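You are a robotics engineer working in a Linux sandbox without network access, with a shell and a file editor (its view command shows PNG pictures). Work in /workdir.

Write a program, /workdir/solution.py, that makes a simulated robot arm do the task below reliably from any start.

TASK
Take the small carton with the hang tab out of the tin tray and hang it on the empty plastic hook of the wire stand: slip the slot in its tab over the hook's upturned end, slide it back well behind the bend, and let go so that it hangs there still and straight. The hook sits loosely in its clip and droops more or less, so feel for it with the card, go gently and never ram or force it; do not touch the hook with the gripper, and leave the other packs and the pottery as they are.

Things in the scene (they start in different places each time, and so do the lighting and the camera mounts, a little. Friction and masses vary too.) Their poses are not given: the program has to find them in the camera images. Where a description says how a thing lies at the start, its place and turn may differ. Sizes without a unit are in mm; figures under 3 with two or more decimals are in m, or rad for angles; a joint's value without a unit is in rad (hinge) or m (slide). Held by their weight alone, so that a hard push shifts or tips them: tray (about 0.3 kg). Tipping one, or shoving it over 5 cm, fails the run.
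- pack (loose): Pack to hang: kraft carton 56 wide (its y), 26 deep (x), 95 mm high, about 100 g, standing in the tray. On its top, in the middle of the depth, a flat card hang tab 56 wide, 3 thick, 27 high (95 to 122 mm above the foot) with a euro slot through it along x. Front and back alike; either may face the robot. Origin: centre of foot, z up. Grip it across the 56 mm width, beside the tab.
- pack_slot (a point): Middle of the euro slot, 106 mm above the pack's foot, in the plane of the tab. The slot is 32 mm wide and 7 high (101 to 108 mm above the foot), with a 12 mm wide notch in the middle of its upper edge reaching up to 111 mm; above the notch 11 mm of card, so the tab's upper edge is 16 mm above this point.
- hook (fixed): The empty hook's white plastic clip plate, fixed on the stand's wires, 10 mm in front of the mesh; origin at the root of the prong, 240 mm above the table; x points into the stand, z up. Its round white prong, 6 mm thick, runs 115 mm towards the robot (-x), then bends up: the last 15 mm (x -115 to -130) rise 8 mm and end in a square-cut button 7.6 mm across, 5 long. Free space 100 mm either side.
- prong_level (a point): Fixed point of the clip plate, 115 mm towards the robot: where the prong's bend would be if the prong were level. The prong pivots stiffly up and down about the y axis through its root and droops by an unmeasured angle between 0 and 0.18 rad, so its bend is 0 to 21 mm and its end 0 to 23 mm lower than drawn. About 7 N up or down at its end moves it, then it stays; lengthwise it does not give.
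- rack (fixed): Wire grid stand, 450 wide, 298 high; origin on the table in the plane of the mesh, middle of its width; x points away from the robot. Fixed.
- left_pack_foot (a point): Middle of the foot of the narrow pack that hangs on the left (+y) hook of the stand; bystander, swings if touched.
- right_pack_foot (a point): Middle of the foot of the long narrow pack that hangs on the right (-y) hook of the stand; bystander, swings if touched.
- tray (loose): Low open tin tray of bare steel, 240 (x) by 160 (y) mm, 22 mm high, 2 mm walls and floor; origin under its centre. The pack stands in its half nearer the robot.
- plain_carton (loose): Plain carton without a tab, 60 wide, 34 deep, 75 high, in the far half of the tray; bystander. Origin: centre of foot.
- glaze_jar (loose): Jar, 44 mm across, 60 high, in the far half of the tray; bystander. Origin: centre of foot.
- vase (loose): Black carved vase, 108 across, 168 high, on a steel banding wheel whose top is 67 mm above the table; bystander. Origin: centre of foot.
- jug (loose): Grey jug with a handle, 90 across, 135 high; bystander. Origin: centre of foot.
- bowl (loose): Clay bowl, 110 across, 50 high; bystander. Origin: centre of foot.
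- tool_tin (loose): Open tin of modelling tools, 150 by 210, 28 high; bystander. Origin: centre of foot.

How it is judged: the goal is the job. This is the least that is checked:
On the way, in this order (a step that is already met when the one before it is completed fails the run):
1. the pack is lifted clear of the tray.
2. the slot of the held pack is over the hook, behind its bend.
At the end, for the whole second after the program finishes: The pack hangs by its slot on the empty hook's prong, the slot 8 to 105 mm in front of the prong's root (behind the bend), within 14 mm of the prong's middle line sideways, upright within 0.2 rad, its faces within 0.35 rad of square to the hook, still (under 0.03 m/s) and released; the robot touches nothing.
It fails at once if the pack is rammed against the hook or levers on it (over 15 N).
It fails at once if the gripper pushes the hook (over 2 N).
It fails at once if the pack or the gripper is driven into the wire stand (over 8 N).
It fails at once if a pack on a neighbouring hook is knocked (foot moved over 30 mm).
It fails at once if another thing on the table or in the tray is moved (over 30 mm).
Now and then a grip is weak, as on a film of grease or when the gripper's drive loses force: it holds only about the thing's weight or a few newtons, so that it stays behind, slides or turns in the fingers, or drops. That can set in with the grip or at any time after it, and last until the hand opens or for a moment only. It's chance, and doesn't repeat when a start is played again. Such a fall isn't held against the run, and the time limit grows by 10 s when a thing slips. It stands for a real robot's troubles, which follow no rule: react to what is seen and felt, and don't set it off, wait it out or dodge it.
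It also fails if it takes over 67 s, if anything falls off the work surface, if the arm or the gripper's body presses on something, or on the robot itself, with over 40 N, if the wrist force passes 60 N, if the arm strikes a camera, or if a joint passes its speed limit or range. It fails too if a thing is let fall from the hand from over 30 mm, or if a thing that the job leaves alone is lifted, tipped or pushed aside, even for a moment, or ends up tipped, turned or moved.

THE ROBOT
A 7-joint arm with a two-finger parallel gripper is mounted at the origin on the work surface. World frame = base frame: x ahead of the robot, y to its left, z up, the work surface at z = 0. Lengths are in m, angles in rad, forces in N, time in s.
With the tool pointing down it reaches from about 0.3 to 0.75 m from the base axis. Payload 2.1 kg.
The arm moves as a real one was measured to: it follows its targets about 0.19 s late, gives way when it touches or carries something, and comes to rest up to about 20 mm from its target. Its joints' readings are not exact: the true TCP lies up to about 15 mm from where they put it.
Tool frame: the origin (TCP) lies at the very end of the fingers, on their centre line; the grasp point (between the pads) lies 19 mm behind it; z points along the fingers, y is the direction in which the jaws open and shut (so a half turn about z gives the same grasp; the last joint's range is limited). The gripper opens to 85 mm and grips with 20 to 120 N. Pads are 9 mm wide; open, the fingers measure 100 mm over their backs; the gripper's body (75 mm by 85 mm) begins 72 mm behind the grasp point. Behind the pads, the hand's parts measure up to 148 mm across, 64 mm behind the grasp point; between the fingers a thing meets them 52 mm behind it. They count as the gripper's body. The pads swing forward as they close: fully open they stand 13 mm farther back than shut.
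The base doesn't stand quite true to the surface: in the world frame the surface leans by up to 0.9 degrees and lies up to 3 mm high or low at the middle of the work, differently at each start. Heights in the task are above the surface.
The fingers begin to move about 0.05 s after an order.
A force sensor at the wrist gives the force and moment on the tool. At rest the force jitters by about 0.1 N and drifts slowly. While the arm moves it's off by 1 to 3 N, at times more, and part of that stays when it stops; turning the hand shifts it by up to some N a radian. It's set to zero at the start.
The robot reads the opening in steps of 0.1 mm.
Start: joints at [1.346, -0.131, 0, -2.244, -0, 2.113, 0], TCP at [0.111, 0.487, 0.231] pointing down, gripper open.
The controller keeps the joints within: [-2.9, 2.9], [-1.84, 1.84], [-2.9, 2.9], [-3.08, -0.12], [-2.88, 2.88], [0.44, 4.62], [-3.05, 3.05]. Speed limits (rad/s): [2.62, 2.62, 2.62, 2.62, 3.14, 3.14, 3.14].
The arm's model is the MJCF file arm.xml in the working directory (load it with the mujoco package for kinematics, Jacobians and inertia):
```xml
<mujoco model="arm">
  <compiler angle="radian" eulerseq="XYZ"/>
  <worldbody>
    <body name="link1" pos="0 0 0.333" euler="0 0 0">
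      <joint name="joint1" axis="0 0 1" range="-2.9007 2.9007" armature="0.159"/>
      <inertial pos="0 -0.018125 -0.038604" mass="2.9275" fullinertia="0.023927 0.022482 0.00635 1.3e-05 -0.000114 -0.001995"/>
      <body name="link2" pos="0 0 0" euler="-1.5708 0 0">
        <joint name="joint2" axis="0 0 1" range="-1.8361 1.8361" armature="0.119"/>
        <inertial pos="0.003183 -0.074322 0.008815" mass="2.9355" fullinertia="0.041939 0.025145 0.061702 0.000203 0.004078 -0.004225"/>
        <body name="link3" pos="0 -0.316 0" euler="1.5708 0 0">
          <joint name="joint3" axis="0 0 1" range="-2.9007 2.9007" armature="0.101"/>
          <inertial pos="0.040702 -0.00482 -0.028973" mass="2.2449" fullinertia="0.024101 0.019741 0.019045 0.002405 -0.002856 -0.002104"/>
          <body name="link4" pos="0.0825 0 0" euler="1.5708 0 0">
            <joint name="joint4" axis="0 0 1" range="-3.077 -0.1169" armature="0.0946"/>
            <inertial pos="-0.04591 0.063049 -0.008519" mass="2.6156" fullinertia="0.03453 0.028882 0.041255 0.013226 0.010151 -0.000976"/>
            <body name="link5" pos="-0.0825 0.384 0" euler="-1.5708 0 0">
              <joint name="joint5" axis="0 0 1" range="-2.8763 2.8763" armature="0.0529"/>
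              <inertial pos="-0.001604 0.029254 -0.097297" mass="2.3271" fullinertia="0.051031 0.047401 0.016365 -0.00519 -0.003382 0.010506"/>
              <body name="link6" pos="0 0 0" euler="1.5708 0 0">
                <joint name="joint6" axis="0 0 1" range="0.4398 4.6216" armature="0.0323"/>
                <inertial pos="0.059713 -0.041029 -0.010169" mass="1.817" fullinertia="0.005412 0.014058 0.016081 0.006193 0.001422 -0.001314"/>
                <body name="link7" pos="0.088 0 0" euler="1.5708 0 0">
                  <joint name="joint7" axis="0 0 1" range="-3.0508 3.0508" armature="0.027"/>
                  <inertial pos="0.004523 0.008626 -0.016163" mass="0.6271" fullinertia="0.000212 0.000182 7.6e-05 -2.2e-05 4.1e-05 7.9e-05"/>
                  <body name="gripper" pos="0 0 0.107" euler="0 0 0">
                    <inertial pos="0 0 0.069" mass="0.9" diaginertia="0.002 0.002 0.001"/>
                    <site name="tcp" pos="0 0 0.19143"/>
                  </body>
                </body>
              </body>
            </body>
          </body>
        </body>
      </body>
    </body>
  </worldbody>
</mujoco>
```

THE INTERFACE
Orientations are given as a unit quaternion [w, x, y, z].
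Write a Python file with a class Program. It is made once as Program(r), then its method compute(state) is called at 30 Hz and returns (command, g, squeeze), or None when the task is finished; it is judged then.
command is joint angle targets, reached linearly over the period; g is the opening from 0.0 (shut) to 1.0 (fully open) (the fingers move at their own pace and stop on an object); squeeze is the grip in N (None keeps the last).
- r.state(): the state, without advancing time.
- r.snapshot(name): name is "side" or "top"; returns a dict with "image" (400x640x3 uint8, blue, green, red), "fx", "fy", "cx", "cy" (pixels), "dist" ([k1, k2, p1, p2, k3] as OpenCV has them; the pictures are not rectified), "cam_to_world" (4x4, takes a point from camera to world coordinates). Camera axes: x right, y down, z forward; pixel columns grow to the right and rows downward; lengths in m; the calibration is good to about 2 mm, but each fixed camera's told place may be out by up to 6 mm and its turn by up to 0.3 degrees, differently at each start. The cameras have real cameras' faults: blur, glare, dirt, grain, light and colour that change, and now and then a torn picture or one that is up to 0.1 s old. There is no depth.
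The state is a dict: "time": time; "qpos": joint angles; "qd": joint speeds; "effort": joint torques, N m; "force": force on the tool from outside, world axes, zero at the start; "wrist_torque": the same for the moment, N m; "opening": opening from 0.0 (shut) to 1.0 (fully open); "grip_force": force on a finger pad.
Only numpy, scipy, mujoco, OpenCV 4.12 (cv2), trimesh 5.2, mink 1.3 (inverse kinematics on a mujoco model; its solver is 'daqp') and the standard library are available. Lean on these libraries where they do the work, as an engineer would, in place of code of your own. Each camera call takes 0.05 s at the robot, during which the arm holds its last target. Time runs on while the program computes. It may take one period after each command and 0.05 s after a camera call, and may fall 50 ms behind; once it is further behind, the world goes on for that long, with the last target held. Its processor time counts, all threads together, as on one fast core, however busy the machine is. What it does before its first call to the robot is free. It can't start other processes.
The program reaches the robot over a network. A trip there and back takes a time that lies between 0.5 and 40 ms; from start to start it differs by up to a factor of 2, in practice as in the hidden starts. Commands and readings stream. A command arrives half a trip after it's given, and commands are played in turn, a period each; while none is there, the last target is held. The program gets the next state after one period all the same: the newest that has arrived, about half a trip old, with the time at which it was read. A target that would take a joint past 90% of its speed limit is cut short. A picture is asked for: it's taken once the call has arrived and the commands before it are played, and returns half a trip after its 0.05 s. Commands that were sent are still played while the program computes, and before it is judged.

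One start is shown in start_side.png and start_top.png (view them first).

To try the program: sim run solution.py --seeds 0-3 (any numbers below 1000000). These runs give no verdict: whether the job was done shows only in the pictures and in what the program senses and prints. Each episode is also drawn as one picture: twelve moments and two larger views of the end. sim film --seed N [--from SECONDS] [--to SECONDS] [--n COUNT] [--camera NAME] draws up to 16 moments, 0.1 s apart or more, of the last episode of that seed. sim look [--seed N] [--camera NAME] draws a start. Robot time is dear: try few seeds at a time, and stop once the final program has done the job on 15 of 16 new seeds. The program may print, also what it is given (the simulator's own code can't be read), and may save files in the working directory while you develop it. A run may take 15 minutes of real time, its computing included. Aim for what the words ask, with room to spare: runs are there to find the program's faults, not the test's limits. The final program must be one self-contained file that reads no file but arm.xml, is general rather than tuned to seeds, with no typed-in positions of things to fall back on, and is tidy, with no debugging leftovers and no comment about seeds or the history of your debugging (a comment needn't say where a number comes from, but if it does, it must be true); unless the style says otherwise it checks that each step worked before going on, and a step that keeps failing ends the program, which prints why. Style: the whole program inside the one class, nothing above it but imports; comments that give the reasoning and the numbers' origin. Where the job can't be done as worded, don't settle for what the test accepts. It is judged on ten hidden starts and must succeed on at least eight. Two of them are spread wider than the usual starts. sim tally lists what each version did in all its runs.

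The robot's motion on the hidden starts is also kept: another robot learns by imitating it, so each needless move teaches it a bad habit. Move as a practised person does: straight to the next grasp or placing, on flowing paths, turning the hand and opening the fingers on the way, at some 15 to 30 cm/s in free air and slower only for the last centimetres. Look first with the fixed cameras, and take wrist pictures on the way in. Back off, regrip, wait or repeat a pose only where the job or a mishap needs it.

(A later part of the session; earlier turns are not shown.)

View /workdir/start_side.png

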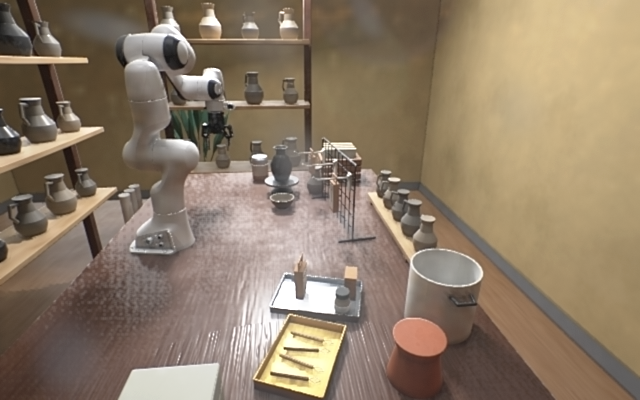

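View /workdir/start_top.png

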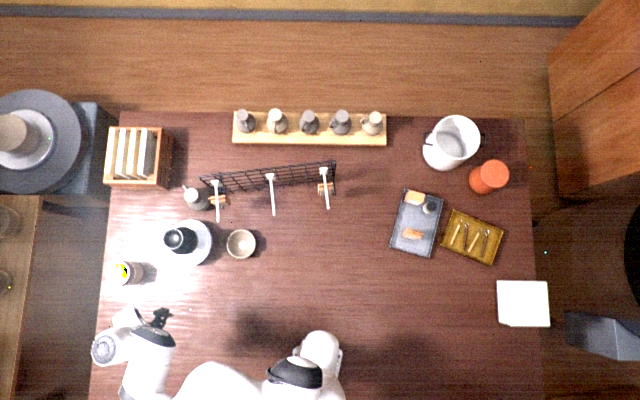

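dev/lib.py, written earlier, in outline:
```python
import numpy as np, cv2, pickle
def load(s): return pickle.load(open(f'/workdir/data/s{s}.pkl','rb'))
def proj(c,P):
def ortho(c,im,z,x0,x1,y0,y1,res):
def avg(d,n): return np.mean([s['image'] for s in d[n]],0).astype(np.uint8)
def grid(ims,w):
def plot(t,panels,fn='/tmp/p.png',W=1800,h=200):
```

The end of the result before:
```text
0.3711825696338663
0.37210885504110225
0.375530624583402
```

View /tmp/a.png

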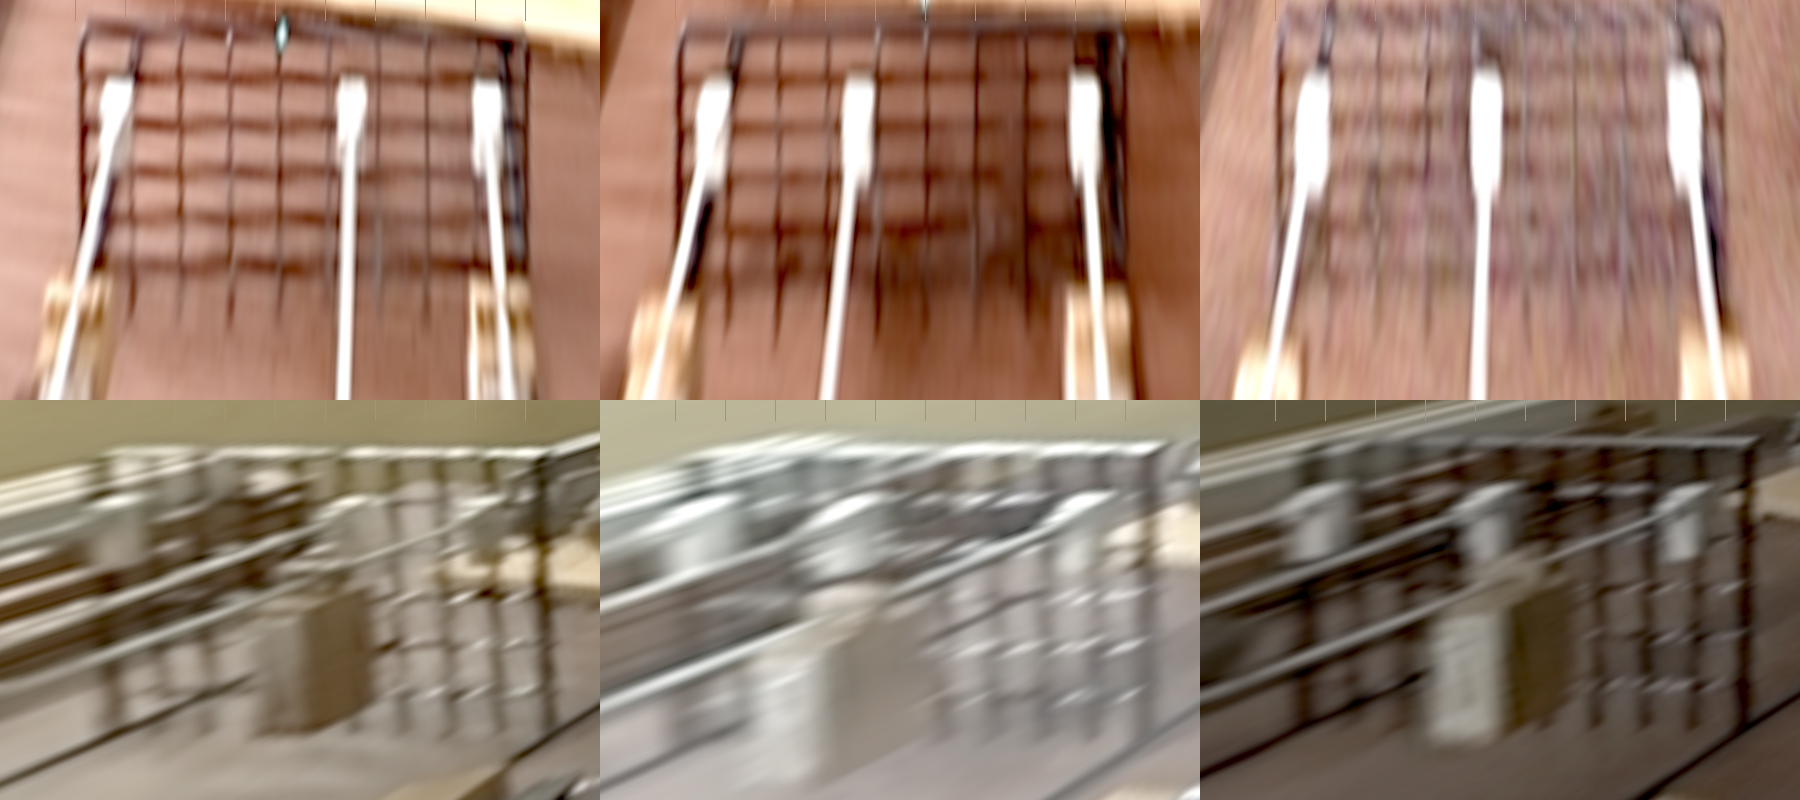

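```bash
cd /workdir/dev; cat > vis.py <<'E'
import cv2
import numpy as np
from scipy.ndimage import maximum_filter
from scipy.optimize import differential_evolution
from scipy.spatial.transform import Rotation


class Vision:
    ROOT_HEIGHT = 0.240
    PACK_BOXES = [((-0.013, -0.028, 0.0), (0.013, 0.028, 0.095)),
                  ((-0.0015, -0.028, 0.095), (0.0015, 0.028, 0.122))]

    @staticmethod
    def merge(shots):
        """One clean picture from several: the median drops torn frames and thins the grain."""
        stack = np.array([s["image"] for s in shots])
        if len(shots) > 2:
            stack = np.sort(stack, axis=0)[1:-1]
        return dict(shots[0], image=stack.mean(axis=0, dtype=np.float32))

    @staticmethod
    def project(cam, points):
        """Pixels of world points, in any array shape (cv2.projectPoints is too slow to search with)."""
        pose = cam["cam_to_world"].astype(np.float32)
        p = (np.asarray(points, np.float32) - pose[:3, 3]) @ pose[:3, :3]
        x, y = p[..., 0] / p[..., 2], p[..., 1] / p[..., 2]
        k1, k2, p1, p2, k3 = map(float, cam["dist"])
        r = x * x + y * y
        f = 1 + r * (k1 + r * (k2 + r * k3))
        return np.stack([float(cam["fx"]) * (x * f + 2 * p1 * x * y + p2 * (r + 2 * x * x)) + float(cam["cx"]),
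                         float(cam["fy"]) * (y * f + 2 * p2 * x * y + p1 * (r + 2 * y * y)) + float(cam["cy"])], -1)

    @staticmethod
    def sample(image, pixels):
        flat = np.ascontiguousarray(pixels, np.float32).reshape(len(pixels), -1, 2)
        values = cv2.remap(image, flat, None, cv2.INTER_CUBIC, borderMode=cv2.BORDER_REPLICATE)
        return values.reshape(pixels.shape[:-1] + image.shape[2:])

    @staticmethod
    def place(points, origin, yaw, pitch=0.0):
        """Points of a model (k x 3) at n poses -> n x k x 3."""
        angles = np.stack(np.broadcast_arrays(np.atleast_1d(yaw), pitch, np.atleast_2d(origin)[:, 0])[:2], -1)
        return points @ Rotation.from_euler("ZY", angles).as_matrix().transpose(0, 2, 1) + np.atleast_2d(origin)[:, None]

    @staticmethod
    def search(score, centre, reach, rounds=30, crowd=60):
        """Best parameters within centre +- reach, and their score; score takes n x parameters."""
        centre, reach = np.asarray(centre, float), np.asarray(reach, float)
        best = differential_evolution(lambda p: -score(p.T), list(zip(centre - reach, centre + reach)),
                                      popsize=crowd // len(centre), maxiter=rounds, tol=0, mutation=(0.4, 0.9),
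                                      recombination=0.9, polish=False, vectorized=True, updating="deferred", rng=0)
        return best.x, -best.fun

    def plan_view(self, cam, image, height, step):
        """The arm's reach seen from above on a level plane: the picture and each pixel's world point."""
        x, y = np.meshgrid(np.arange(0.2, 0.9, step), np.arange(-0.7, 0.7, step), indexing="ij")
        world = np.dstack([x, y, np.full_like(x, height)])
        return self.sample(image, self.project(cam, world)), world

    @staticmethod
    def turned(image, yaw, work):
        """Apply work to a plan view turned so that the direction yaw runs down its columns."""
        size = image.shape[1::-1]
        turn = cv2.getRotationMatrix2D((size[0] / 2, size[1] / 2), -np.degrees(yaw), 1)
        result = work(cv2.warpAffine(image, turn, size, borderMode=cv2.BORDER_REPLICATE))
        return cv2.warpAffine(result, turn, size, flags=cv2.INTER_LINEAR | cv2.WARP_INVERSE_MAP)

    @staticmethod
    def peaks(score, spacing, count):
        rows, cols = np.nonzero(score == maximum_filter(score, spacing))
        order = np.argsort(-score[rows, cols])[:count]
        return list(zip(rows[order], cols[order]))

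    @staticmethod
    def whiteness(cam):
        """Blue shows white plastic best on the red table, and is the last colour to burn out;
        dividing by the local spread makes glare and shade count alike."""
        blue = cam["image"][..., 0]
        detail = blue - cv2.GaussianBlur(blue, (0, 0), 6)
        return detail / (np.sqrt(cv2.GaussianBlur(detail ** 2, (0, 0), 10)) + 2)

    def ridge(self, image, pixels, width, sign=1):
        """How far lines (... x points x 2) stand out from both their sides, point by point."""
        along = pixels[..., -1:, :] - pixels[..., :1, :]
        across = along[..., ::-1] * [1, -1] * width / np.linalg.norm(along, axis=-1, keepdims=True)
        mid, left, right = (sign * self.sample(image, pixels + k * across) for k in (0, 1, -1))
        return np.tanh((mid - 0.25 * (left + right) - 0.5 * np.maximum(left, right)) / 3)

    @staticmethod
    def prong(distance):
        """Middle line of a level prong, at distances in front of its root."""
        distance = np.asarray(distance, float)
        return np.stack([-distance, 0 * distance, np.maximum(distance - 0.115, 0) * 8 / 15], -1)

    def stand_score(self, cam, image, root, yaw, offset, droop, wires):
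        """Match of the three prongs, and of the stand's uprights, for n poses of the empty hook."""
        line = self.prong(np.r_[np.linspace(0.012, 0.128, 30), 0.134, 0.138])
        weight = np.r_[np.ones(30), -1.5, -1.5] / 30
        middle = self.place(np.array([[0.0, -1, 0]]), root * 0, yaw)[:, 0] * np.reshape(offset, (-1, 1)) + root
        prongs = np.stack([self.place(line, root, yaw, -droop)]
                          + [self.place(line + [0, y, 0], middle, yaw) for y in (-0.185, 0.185)], 1)
        score = (self.ridge(image, self.project(cam, prongs), 2.2) @ weight) @ [1.5, 1, 1]
        if wires:
            y, z = np.meshgrid(np.linspace(-0.222, 0.222, 10), np.linspace(-0.17, 0.04, 8), indexing="ij")
            mesh = self.place(np.c_[np.full(80, 0.010), y.ravel(), z.ravel()], middle, yaw).reshape(-1, 10, 8, 3)
            score += 2 * self.ridge(image, self.project(cam, mesh), 2.0, -1).mean(axis=(1, 2))
        return score

    def find_hook(self, cams):
        top, side = cams["top"], cams["side"]
        white = self.whiteness(top)
        view, world = self.plan_view(top, white, self.ROOT_HEIGHT, 0.003)

        def streaks(v):
            ridge = np.tanh((v - np.maximum(np.roll(v, 3, 1), np.roll(v, -3, 1))) / 2)
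            return cv2.blur(ridge, (1, 41), anchor=(0, 40))

        yaws = np.arange(-0.48, 0.49, 0.06)
        maps = np.array([self.turned(view, yaw, streaks) for yaw in yaws])

        def from_above(p, droop=0.09):
            root = np.c_[p[:, :2], np.full(len(p), self.ROOT_HEIGHT)]
            return self.stand_score(top, white, root, p[:, 2], p[:, 3], droop, True)

        guesses = []
        for r, c in self.peaks(maps.max(0), (30, 9), 10):
            yaw = yaws[maps[:, r, c].argmax()]
            turn, offset = (g.ravel() for g in np.meshgrid(yaw + np.arange(-2, 3) * 0.03, np.arange(-0.09, 0.091, 0.004)))
            p = np.c_[np.tile(world[r, c, :2] + 0.006 * np.array([np.cos(yaw), np.sin(yaw)]), (len(turn), 1)), turn, offset]
            score = from_above(p)
            guesses.append((score.max(), p[score.argmax()]))
        guesses.sort(key=lambda g: -g[0])
        self.dbg = [round(float(g[0]), 2) for g in guesses[:3]]
        pose, quality = max((self.search(from_above, g, [0.025, 0.010, 0.06, 0.008]) for _, g in guesses[:2]),
                            key=lambda fit: fit[1])
        root, yaw, offset = np.r_[pose[:2], self.ROOT_HEIGHT], pose[2], pose[3]

        white_side = self.whiteness(side)

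        def from_side(p):
            moved = root + np.c_[p[:, 0], 0 * p[:, 0], p[:, 1]]
            return self.stand_score(side, white_side, moved, yaw, offset, p[:, 2], False)

        (dx, dz, droop), q2 = self.search(from_side, [0, 0, 0.09], [0.022, 0.022, 0.11], crowd=90)
        pose, _ = self.search(lambda p: from_above(p, droop), pose, [0.005, 0.004, 0.015, 0.004], rounds=15)
        seen = root + [dx, 0, dz]
        root, yaw = np.r_[pose[:2], self.ROOT_HEIGHT], pose[2]
        self.dbg += [round(quality, 2), round(q2, 2), np.round([dx * 1e3, dz * 1e3], 1), pose[3]]
        return root, yaw, droop, {"top": top, "side": self.aligned(side, root, seen)}

    def aligned(self, cam, point, seen):
        """The camera with its centre shifted so that point falls where it was seen."""
        du, dv = self.project(cam, seen) - self.project(cam, point)
        return dict(cam, cx=cam["cx"] + du, cy=cam["cy"] + dv)

    @staticmethod
    def tones(image):
        """Lightness and two stretched colour differences, on a scale that evens out light and shade."""
        b, g, r = cv2.split(np.log(image + 20) - 0.25 * np.log(275 - image))
        return cv2.merge([(b + g + r) / 3, 1.5 * (r - b), 1.5 * (r + b - 2 * g)])

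    def outline(self, cam, boxes, origin, yaw, pitch):
        """The edges of boxes that face the camera, in pieces of about 20 mm: pieces x 4 points x 3."""
        eye = Rotation.from_euler("ZY", [yaw, pitch]).inv().apply(cam["cam_to_world"][:3, 3] - origin)
        pieces = []
        for box in np.array(boxes):
            facing = np.array([eye < box[0], eye > box[1]])
            for axis in range(3):
                a, b = (axis + 1) % 3, (axis + 2) % 3
                length = box[1, axis] - box[0, axis]
                count = int(round(length / 0.02))
                for i, j in np.ndindex(2, 2):
                    if count and (facing[i, a] or facing[j, b]):
                        line = np.empty((4 * count, 3))
                        line[:, axis] = box[0, axis] + (np.arange(4 * count) + 0.5) * length / (4 * count)
                        line[:, a], line[:, b] = box[i, a], box[j, b]
                        pieces.append(line.reshape(count, 4, 3))
        return np.concatenate(pieces)

    def edge_score(self, cam, layers, pieces, origin, yaw, pitch):
        pixels = self.project(cam, self.place(pieces.reshape(-1, 3), origin, yaw, pitch)).reshape(-1, len(pieces), 4, 2)
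        along = pixels[:, :, -1:] - pixels[:, :, :1]
        length = np.linalg.norm(along, axis=-1, keepdims=True) + 1e-6
        across = along[..., ::-1] * np.float32([0.7, -0.7]) / length
        step = np.min([np.linalg.norm((self.sample(layer, pixels + across) - self.sample(layer, pixels - across)).mean(2), axis=-1)
                       for layer in layers], axis=0)
        weight = length[..., 0, 0].mean(0)
        return (step / (step + 0.25)) @ weight / weight.sum()

    def find_pack(self, cams):
        top, side = cams["top"], cams["side"]
        tones = {name: self.tones(cam["image"]) for name, cam in cams.items()}
        view, world = self.plan_view(top, tones["top"], 0.08, 0.004)
        warm = view[..., 1]

        def island(v):
            core = cv2.blur(v, (11, 5))
            ends = cv2.blur(v, (3, 7))
            faces = cv2.blur(v, (15, 4))
            around = [np.roll(faces, 9, 0), np.roll(faces, -9, 0), np.roll(faces, 17, 0), np.roll(ends, 12, 1), np.roll(ends, -12, 1)]
            return core - 0.5 * np.mean(around, 0) - 0.5 * np.max(around[:3], 0)

        yaws = np.arange(-0.9, 0.91, 0.15)
        maps = np.array([self.turned(warm, yaw, island) for yaw in yaws])
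        self.maps = maps
        return [(world[r, c], yaws[maps[:, r, c].argmax()], maps[:, r, c].max()) for r, c in self.peaks(maps.max(0), 15, 6)]
E
cat > t1.py <<'E'
from lib import *
from vis import *
import time;cv2.setNumThreads(1)
np.set_printoptions(precision=3,suppress=True,linewidth=170)
V=Vision();H,P=pickle.load(open('../data/rough.pkl','rb'));a=[]
for s in range(16):
    d=load(s);t=time.time();cams={n:V.merge(d[n]) for n in('top','side')};t1=time.time()
    root,yaw,droop,cc=V.find_hook(cams);t2=time.time()
    pts=V.place(V.prong([0,.06,.115,.13]),root,yaw,-droop)[0]
    print(s,(pts[-1,:2]-H[s])*1e3,'%.3f %.3f'%(yaw,droop),V.dbg,'%.2f %.2f'%(t1-t,t2-t1))
    c=V.find_pack(cams);print('     ',[(int(np.linalg.norm(x[0][:2]-P[s])*1e3),round(float(x[2]),2)) for x in c])
    uv=V.project(cc['side'],pts);u,v=uv[1].astype(int);x=cams['side']['image'][v-20:v+20,u-32:u+32];x=(x-x.min())/(x.max()-x.min())*255
    x=cv2.resize(x.astype(np.uint8),None,fx=7,fy=7,interpolation=cv2.INTER_CUBIC)
    for w in uv: cv2.circle(x,tuple(((w-[u-32,v-20]+.5)*7).astype(int)),2,(0,0,255),-1)
    a.append(x)
cv2.imwrite('/tmp/a.png',grid(a,4))
E
OMP_NUM_THREADS=1 python t1.py
```

View /tmp/a.png

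```text
0 [-1.123  3.145] -0.078 0.053 [2.0, 1.77, 1.74, np.float64(2.42), np.float64(1.44), array([-5.3,  4.6]), np.float64(-0.04754969457200574)] 0.07 0.50
      [(6, 1.49), (352, 1.21), (142, 1.21), (121, 1.11), (234, 0.97), (105, 0.94)]
1 [-2.653  4.247] -0.098 0.010 [1.84, 1.15, 1.11, np.float64(2.34), np.float64(2.11), array([14.1, -7.8]), np.float64(0.025023884292997133)] 0.05 0.49
      [(295, 1.25), (128, 1.13), (271, 1.12), (12, 1.12), (328, 1.11), (195, 1.04)]
2 [-2.675  2.044] -0.043 0.040 [2.26, 1.84, 1.79, np.float64(2.7), np.float64(1.78), array([-2.6,  4.5]), np.float64(-0.015842496540536866)] 0.06 0.47
      [(821, 1.54), (7, 1.4), (902, 1.3), (890, 1.22), (471, 1.13), (430, 1.07)]
3 [ 1.005 -0.073] 0.050 0.129 [2.62, 1.82, 1.65, np.float64(2.93), np.float64(1.52), array([ 4.4, -2.9]), np.float64(-0.04950437302267366)] 0.06 0.47
      [(911, 1.2), (352, 1.05), (355, 1.04), (12, 1.03), (134, 1.01), (943, 0.94)]
4 [2.774 5.794] -0.115 0.171 [1.84, 1.71, 1.56, np.float64(2.5), np.float64(1.56), array([6.5, 4.6]), np.float64(0.02097873685772201)] 0.07 0.50
      [(822, 1.49), (881, 1.26), (855, 1.2), (454, 1.17), (5, 1.17), (359, 1.12)]
5 [-198.257 -736.702] -0.352 0.105 [1.63, 1.61, 1.45, np.float64(1.84), np.float64(0.39), array([22.,  1.]), np.float64(0.00597770733966768)] 0.05 0.50
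      [(453, 1.11), (316, 0.96), (426, 0.86), (853, 0.85), (274, 0.82), (374, 0.8)]
6 [-0.711 -0.696] 0.096 0.089 [2.08, 1.58, 1.5, np.float64(2.14), np.float64(1.44), array([6.3, 6.7]), np.float64(0.013218962237614951)] 0.06 0.46
      [(10, 1.35), (978, 1.34), (203, 1.06), (196, 1.04), (647, 0.99), (1024, 0.98)]
7 [0.636 4.808] 0.019 0.171 [1.77, 1.65, 1.46, np.float64(2.32), np.float64(1.35), array([-3.8,  8.1]), np.float64(-0.028613664286866663)] 0.04 0.48
      [(485, 1.34), (825, 1.21), (791, 1.16), (5, 1.14), (639, 1.04), (696, 0.98)]
8 [-0.253  1.487] 0.019 0.136 [2.34, 1.64, 1.64, np.float64(2.53), np.float64(1.5), array([ 6.1, -2.7]), np.float64(0.04186671484772556)] 0.05 0.49
      [(5, 1.5), (316, 1.43), (130, 1.4), (83, 1.21), (952, 1.08), (988, 1.04)]
9 [-190.025 -668.136] -0.023 -0.013 [1.57, 1.49, 1.31, np.float64(1.74), np.float64(0.55), array([18.8, 15.2]), np.float64(0.006578122386080899)] 0.05 0.49
      [(927, 1.43), (964, 1.06), (516, 1.06), (373, 0.85), (616, 0.85), (121, 0.84)]
10 [-2.796  1.   ] -0.123 0.076 [1.72, 1.69, 1.63, np.float64(2.23), np.float64(1.21), array([10.1, 10.1]), np.float64(-0.02672757352273663)] 0.06 0.45
      [(4, 1.4), (341, 1.12), (847, 1.11), (225, 1.08), (144, 1.03), (398, 1.02)]
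11 [-169.891 -684.379] 0.134 0.040 [1.6, 1.37, 1.3, np.float64(1.85), np.float64(0.02), array([-20.2,   6.8]), np.float64(0.0046929421108968025)] 0.05 0.51
      [(928, 0.86), (368, 0.69), (968, 0.67), (186, 0.64), (215, 0.62), (631, 0.61)]
12 [2.882 1.75 ] -0.075 0.039 [2.26, 1.57, 1.48, np.float64(2.86), np.float64(1.6), array([-9.4,  1.7]), np.float64(0.017584658005950368)] 0.05 0.42
      [(1029, 2.03), (361, 1.8), (5, 1.29), (981, 1.25), (178, 1.24), (1052, 1.14)]
13 [-5.257  0.183] 0.083 0.085 [2.0, 1.6, 1.48, np.float64(3.29), np.float64(1.8), array([-1.9,  2.3]), np.float64(-0.025032261320557456)] 0.06 0.46
      [(9, 1.04), (363, 0.96), (192, 0.84), (363, 0.84), (267, 0.74), (338, 0.74)]
14 [-1.676  0.436] 0.133 0.110 [2.05, 1.44, 1.31, np.float64(2.66), np.float64(1.62), array([ 1.7, -3.7]), np.float64(-0.00275320609158379)] 0.04 0.45
      [(346, 1.31), (6, 1.3), (332, 1.21), (1014, 1.15), (187, 1.01), (969, 0.98)]
15 [-3.44   0.285] 0.001 0.006 [3.0, 1.78, 1.37, np.float64(3.19), np.float64(1.49), array([ 5.6, -2.5]), np.float64(-0.016901464539967735)] 0.05 0.48
      [(977, 1.59), (11, 1.39), (352, 1.38), (342, 1.35), (924, 1.22), (927, 1.21)]
```

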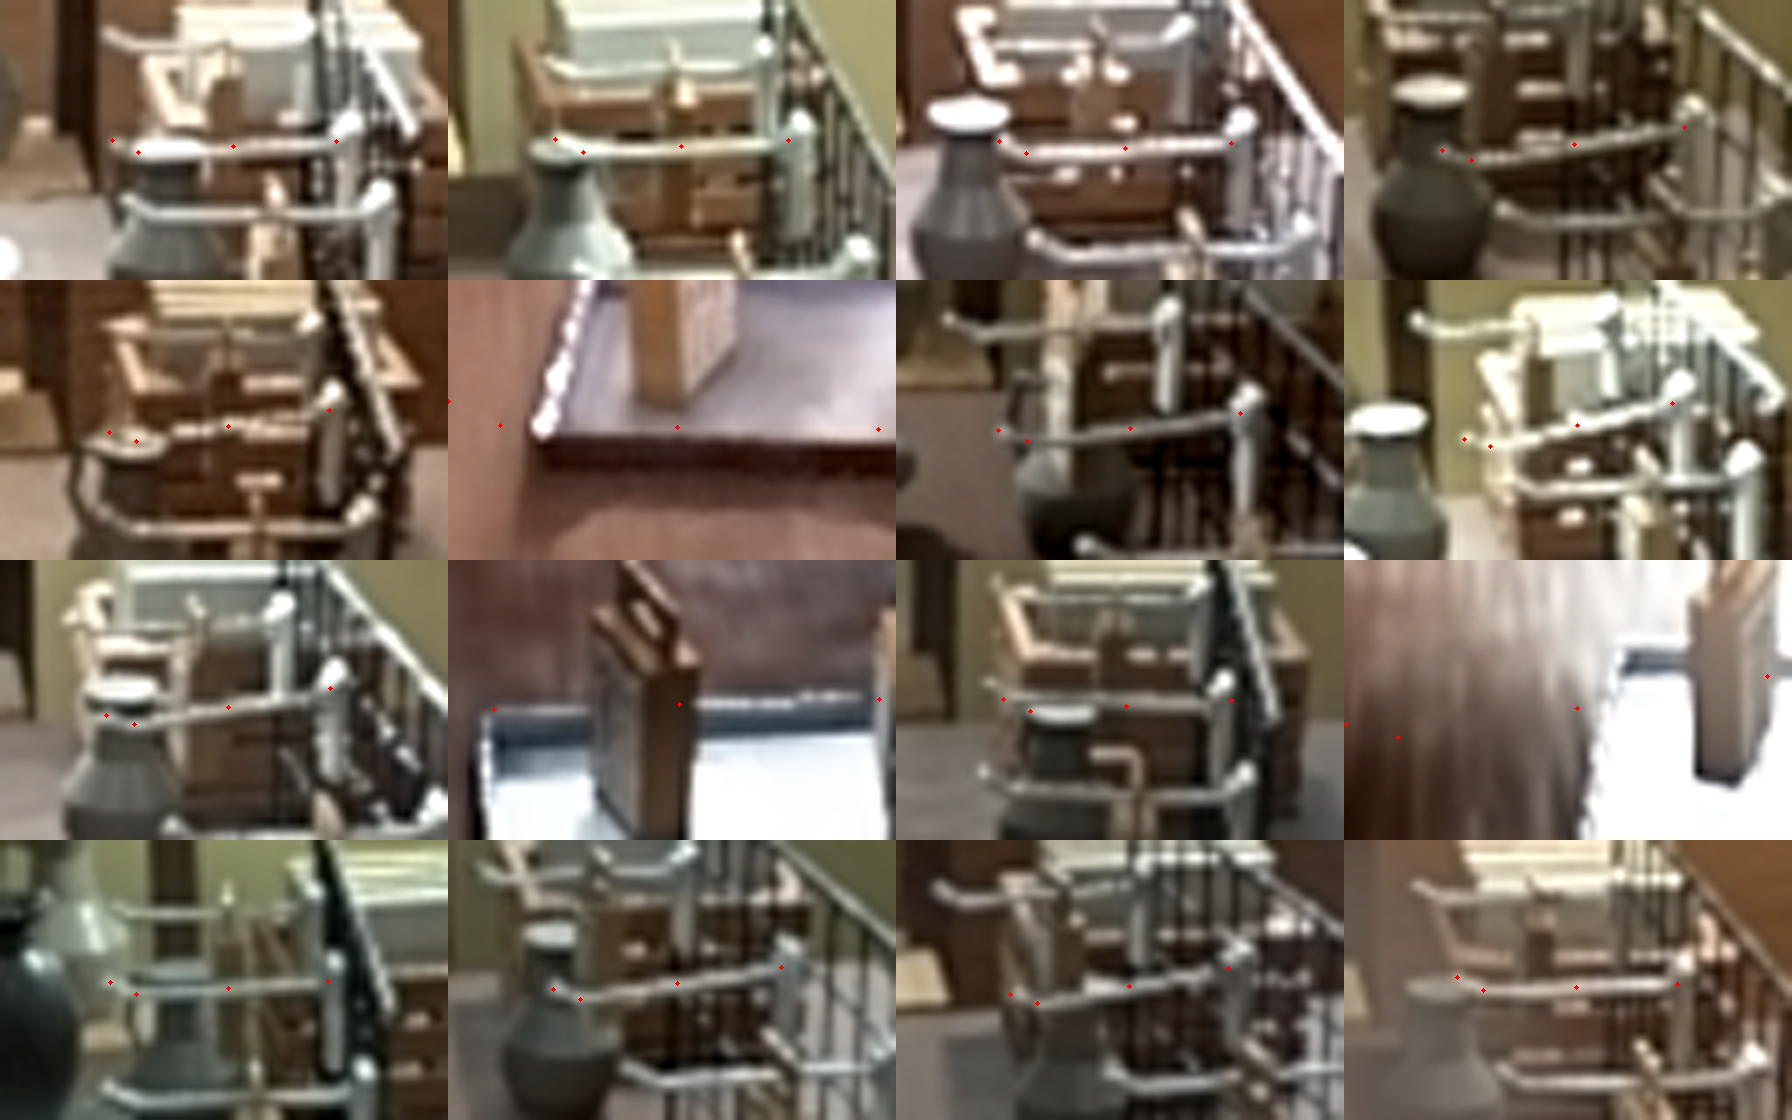

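```bash
cd /workdir/dev; python - <<'E'
s=open('vis.py').read()
s=s.replace("0.5 * np.maximum(left, right)) / 3)","0.5 * np.maximum(left, right)) / 1.5)")
a=s.index("    def stand_score");b=s.index("    def find_hook")
s=s[:a]+'''    def stand_score(self, name, cam, white, root, yaw, offset, droop):
        """Match of the stand to a picture, for n poses of the empty hook."""
        line = self.prong(np.r_[np.linspace(0.012, 0.128, 30), 0.134, 0.138])
        weight = np.r_[np.ones(30), -1, -1] / 30
        middle = root - self.place(np.array([[0.0, 1, 0]]), root * 0, yaw)[:, 0] * np.reshape(offset, (-1, 1))
        roots = [root] + [self.place(np.array([[0, y, 0]]), middle, yaw)[:, 0] for y in (-0.185, 0.185)]
        prongs = np.stack([self.place(line, r, yaw, -d) for r, d in zip(roots, (droop, 0.0, 0.0))], 1)
        score = (self.ridge(white, self.project(cam, prongs), 2.2) @ weight) @ [1.0, 0.7, 0.7]
        if name == "top":
            y, z = np.meshgrid(np.linspace(-0.222, 0.222, 10), np.linspace(-0.17, 0.04, 8), indexing="ij")
            mesh = self.place(np.c_[np.full(80, 0.010), y.ravel(), z.ravel()], middle, yaw).reshape(-1, 10, 8, 3)
            return score + 2.5 * self.ridge(white, self.project(cam, mesh), 2.0, -1).mean(axis=(1, 2))
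        plates = np.stack(roots, 1)[:, :, None] + np.outer(np.linspace(-0.045, 0.005, 8), [0, 0, 1])
        plates = plates + 0.003 * np.array([np.cos(yaw), np.sin(yaw), 0])
        return score + 0.8 * self.ridge(white, self.project(cam, plates), 3.5).mean(axis=(1, 2))

'''+s[b:]
s=s.replace("self.stand_score(top, white, root, p[:, 2], p[:, 3], droop, True)","self.stand_score('top', top, white, root, p[:, 2], p[:, 3], droop)")
s=s.replace("self.stand_score(side, white_side, moved, yaw, offset, p[:, 2], False)","self.stand_score('side', side, white_side, moved, yaw, offset, p[:, 2])")
s=s.replace("(30, 9), 10)","(30, 9), 16)").replace("np.roll(v, -3, 1))) / 2)","np.roll(v, -3, 1))))").replace("np.arange(-0.09, 0.091, 0.004)","np.arange(-0.08, 0.081, 0.004)")
a=s.index("    def find_pack")
s=s[:a]+'''    def find_tray(self, cam, tones):
        view, world = self.plan_view(cam, tones, 0.015, 0.005)
        steel = 0.3 * view[..., 0] - view[..., 1]

        def rectangle(v):
            walls = 0
            for axis, half, other in ((0, 24, 16), (1, 16, 24)):
                strip = cv2.blur(v, (other, 3) if axis == 0 else (3, other))
                for end in (-1, 1):
                    step = np.roll(strip, end * (half - 3), axis) - np.roll(strip, end * (half + 3), axis)
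                    step = step / (abs(step) + 0.2)
                    walls = walls + np.roll(step, other // 2, 1 - axis) + np.roll(step, -other // 2, 1 - axis)
            return walls / 8

        yaws = np.arange(-0.7, 0.71, 0.07)
        maps = np.array([self.turned(steel, yaw, rectangle) for yaw in yaws])
        pk=self.peaks(maps.max(0), 30, 2);self.dbg=[round(float(maps[:,r,c].max()),2) for r,c in pk]
        k, r, c = np.unravel_index(maps.argmax(), maps.shape)
        return world[r, c], yaws[k], maps.max()

    def find_pack(self, cams):
        top, side = cams["top"], cams["side"]
        tones = {name: self.tones(cam["image"]) for name, cam in cams.items()}
        tray, tray_yaw, _ = self.find_tray(top, tones["top"])
        x, y, yaw = (g.ravel() for g in np.meshgrid(np.arange(-0.10, 0.011, 0.004), np.arange(-0.06, 0.061, 0.004), np.arange(-0.9, 0.91, 0.15)))
        feet = self.place(np.c_[x, y, 0 * x], [*tray[:2], 0.002], tray_yaw)[0]
        lid = np.array([[x, y, 0.095] for x in (-0.009, 0, 0.009) for y in (-0.024, -0.012, 0, 0.012, 0.024)])
        rim = np.array([[x, y, 0.095] for x in (-0.024, 0.024) for y in (-0.024, -0.012, 0, 0.012, 0.024)]
                       + [[x, y, 0.095] for x in (-0.009, 0.009) for y in (-0.042, 0.042)])
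        warm = np.ascontiguousarray(tones["top"][..., 1])

        def kraft(feet, yaw):
            inner, outer = (self.sample(warm, self.project(top, self.place(p, feet, yaw))).mean(1) for p in (lid, rim))
            return inner - outer

        score = kraft(feet, yaw)
        foot, yaw, contrast = feet[score.argmax()], yaw[score.argmax()], score.max()
        f0=foot.copy();y0=yaw
        for reach, rounds in (([0.022, 0.022, 0.35], 30), ([0.004, 0.004, 0.08], 12)):
            shift = [0, 0] if rounds == 30 else [dx, dz]
            pieces = self.outline(side, self.PACK_BOXES, foot, yaw, 0)
            (dx, dz, yaw), q = self.search(lambda p: self.edge_score(side, [tones["side"]], pieces, foot + np.c_[p[:, 0], 0 * p[:, 0], p[:, 1]], p[:, 2], 0)
                                           + 0.1 * kraft(foot, p[:, 2]) / contrast, [*shift, yaw], reach, rounds, 120 if rounds == 30 else 45)
        seen = foot + [dx, 0, dz]
        pieces = self.outline(top, self.PACK_BOXES, foot, yaw, 0)

        def from_above(p):
            feet = np.c_[p, np.full(len(p), foot[2])]
            return self.edge_score(top, [tones["top"]], pieces, feet, yaw, 0) + 0.2 * kraft(feet, yaw) / contrast

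        place, q2 = self.search(from_above, foot[:2], [0.010, 0.012], 15, 40)
        foot = np.r_[place, foot[2]]
        self.dbg += [np.round([contrast, q, q2, y0, yaw], 2), np.round((foot - f0) * 1e3, 1), np.round((seen - foot) * 1e3, 1)]
        return foot, yaw, {"top": top, "side": self.aligned(side, foot + [0, 0, 0.07], seen + [0, 0, 0.07])}
'''
open('vis.py','w').write(s)
s=open('t1.py').read()
s=s.replace("""    c=V.find_pack(cams);print('     ',[(int(np.linalg.norm(x[0][:2]-P[s])*1e3),round(float(x[2]),2)) for x in c])
""","""    t=time.time();foot,py,pc=V.find_pack(cams);print('       ',(foot[:2]-P[s])*1e3,*V.dbg,'%.2f'%(time.time()-t))
    b.append(np.vstack([show(V,pc[n],V.PACK_BOXES,foot,py,0,(22,32) if n=='side' else (22,13),5.5) for n in pc]))
""").replace("a=[]","a=[];b=[]").replace("V.dbg,'%.2f %.2f'","*V.dbg,'%.2f %.2f'")+"cv2.imwrite('/tmp/b.png',grid(b,8))\n"
open('t1.py','w').write(s)
E
cat >> lib.py <<'E'
def show(V,cam,boxes,o,yaw,pitch,sz=(22,32),k=6,dots=True):
    pts=V.project(cam,V.place(V.outline(cam,boxes,o,yaw,pitch).reshape(-1,3),o,yaw,pitch)[0]);u,v=((pts.max(0)+pts.min(0))/2).astype(int)
    x=cam['image'][v-sz[1]:v+sz[1],u-sz[0]:u+sz[0]].astype(float);x=(x-x.min())/(x.max()-x.min())*255
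    x=cv2.resize(x.astype(np.uint8),None,fx=k,fy=k,interpolation=cv2.INTER_CUBIC)
    for w in pts if dots else []: cv2.circle(x,tuple(((w-[u-sz[0],v-sz[1]]+.5)*k).astype(int)),1,(0,255,0),-1)
    return x
E
OMP_NUM_THREADS=1 python t1.py
```

View /tmp/a.png

View /tmp/b.png

```text
0 [-0.868  3.964] -0.080 0.065 2.04 1.8 1.45 2.31 1.54 [-3.6  5.5] -0.04716165554148022 0.06 0.57
        [ 3.714 -1.11 ] 0.88 0.7 [ 1.25  0.68  0.84  0.   -0.04] [-0.4 -3.4  0. ] [-1.9  3.4 -2.2] 0.35
1 [-2.51   4.322] -0.100 0.013 2.61 1.06 1.04 2.87 2.29 [15.5 -7.4] 0.025176017909906402 0.05 0.52
        [ 9.841 -0.992] 0.81 0.74 [1.17 0.68 0.83 0.45 0.32] [  6.9 -10.8   0. ] [ 12.   10.8 -22.7] 0.33
2 [-2.839  2.321] -0.047 0.046 2.03 1.49 1.25 2.59 1.83 [-3.6  4.9] -0.015452656163313329 0.07 0.57
        [ 6.065 -5.119] 0.86 0.72 [ 1.25  0.66  0.83 -0.75 -0.53] [3.5 0.6 0. ] [-4.  -0.6 -1.7] 0.36
3 [ 1.353 -0.059] 0.049 0.134 2.46 1.49 1.18 2.78 1.63 [ 0.1 -2.4] -0.04909914006641978 0.07 0.57
        [ 7.028 -0.34 ] 0.84 0.69 [1.06 0.73 0.86 0.   0.01] [ 1.1 -2.6  0. ] [ 4.1  2.6 -7.7] 0.37
4 [3.01  5.953] -0.117 0.183 1.86 1.69 1.41 2.53 1.79 [6.  5.2] 0.021770115381186048 0.05 0.60
        [ 6.452 -3.213] 0.81 0.71 [ 1.01  0.65  0.81 -0.3  -0.21] [3.5 1.8 0. ] [ 1.  -1.8  4.4] 0.37
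5 [0.513 2.311] 0.029 0.163 2.33 1.4 1.36 2.8 1.53 [1.2 7.3] 0.005753979182574639 0.05 0.61
        [0.675 4.209] 0.84 0.69 [ 0.59  0.69  0.74 -0.6  -0.58] [-0.8 -1.   0. ] [ 3.2  1.  -4.8] 0.37
6 [-3.584 -0.593] 0.083 0.090 1.62 1.23 1.05 2.0 2.11 [9.5 7.3] 0.01281259893537736 0.06 0.63
        [ 5.823 -3.977] 0.84 0.72 [ 1.18  0.67  0.81 -0.15 -0.22] [ 0.1 -3.3  0. ] [2.2 3.3 5.4] 0.34
7 [-0.846  3.386] 0.033 0.140 1.41 1.29 1.19 1.55 0.87 [-22.    3.5] -0.0730495056471209 0.05 0.55
        [ 3.721 -1.634] 0.88 0.73 [1.13 0.64 0.84 0.45 0.3 ] [ 3.8 -1.9  0. ] [-4.1  1.9  1.7] 0.39
8 [-3.455  2.535] -0.000 0.143 2.25 1.6 1.21 2.45 1.81 [ 9.2 -1.9] 0.04214107935437255 0.05 0.57
        [ 3.33  -0.611] 0.89 0.76 [ 1.23  0.66  0.83  0.   -0.06] [  4.3 -10.6   0. ] [  3.3  10.6 -12.1] 0.36
9 [-6.1    2.108] -0.088 0.024 2.28 1.51 1.24 2.41 1.7 [-8.8  1. ] -0.0209833163645551 0.08 0.58
        [5.333 2.408] 0.88 0.72 [0.5  0.59 0.63 0.6  0.32] [-1.7 -1.6  0. ] [-11.3   1.6  -1.6] 0.38
10 [-1.963  0.993] -0.123 0.079 1.76 1.24 1.13 2.11 1.45 [-0.9 10.7] -0.02676544991799938 0.05 0.66
        [ 2.529 -2.689] 0.84 0.75 [ 1.26  0.64  0.82 -0.15 -0.08] [ 4.1 -0.5  0. ] [-0.1  0.5  3.5] 0.36
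11 [-400.053 -696.922] -0.014 0.112 1.59 1.27 1.23 2.12 0.02 [ 5.9 -0.5] -0.023155900654641362 0.04 0.55
        [6.191 0.288] 0.76 0.59 [ 0.13  0.57  0.42 -0.75 -0.38] [-2.7  5.5  0. ] [10.3 -5.5  7.7] 0.34
12 [5.014 0.944] -0.062 0.040 2.55 1.98 1.54 3.26 1.98 [-11.9   2. ] 0.0177693849146905 0.04 0.56
        [-0.757 -1.977] 0.83 0.74 [ 1.2   0.65  0.87 -0.45 -0.39] [ 0.6 -0.5  0. ] [-3.7  0.5 -0.1] 0.36
13 [-5.671  0.181] 0.083 0.091 2.82 1.38 1.23 3.41 1.89 [-4.5  3.1] -0.024235755777816014 0.06 0.60
        [ 2.778 -1.615] 0.8 0.72 [ 0.99  0.64  0.86 -0.15 -0.31] [ 1.8 -3.6  0. ] [-6.2  3.6 -3.4] 0.38
14 [-1.759  0.544] 0.133 0.115 3.06 1.62 1.36 3.31 1.74 [ 1.9 -3.3] -0.0021456090033365916 0.05 0.54
        [ 4.032 -1.234] 0.83 0.7 [1.27 0.62 0.78 0.15 0.15] [ 4.  -8.2  0. ] [ -1.1   8.2 -12.7] 0.37
15 [-4.03   0.355] 0.001 0.009 3.54 1.94 1.91 3.57 1.28 [ 7.4 -1.9] -0.016260227001196156 0.05 0.61
        [3.905 1.854] 0.87 0.78 [ 1.32  0.78  0.87  0.   -0.08] [ 1.9 -4.1  0. ] [  3.    4.1 -14.4] 0.35
```

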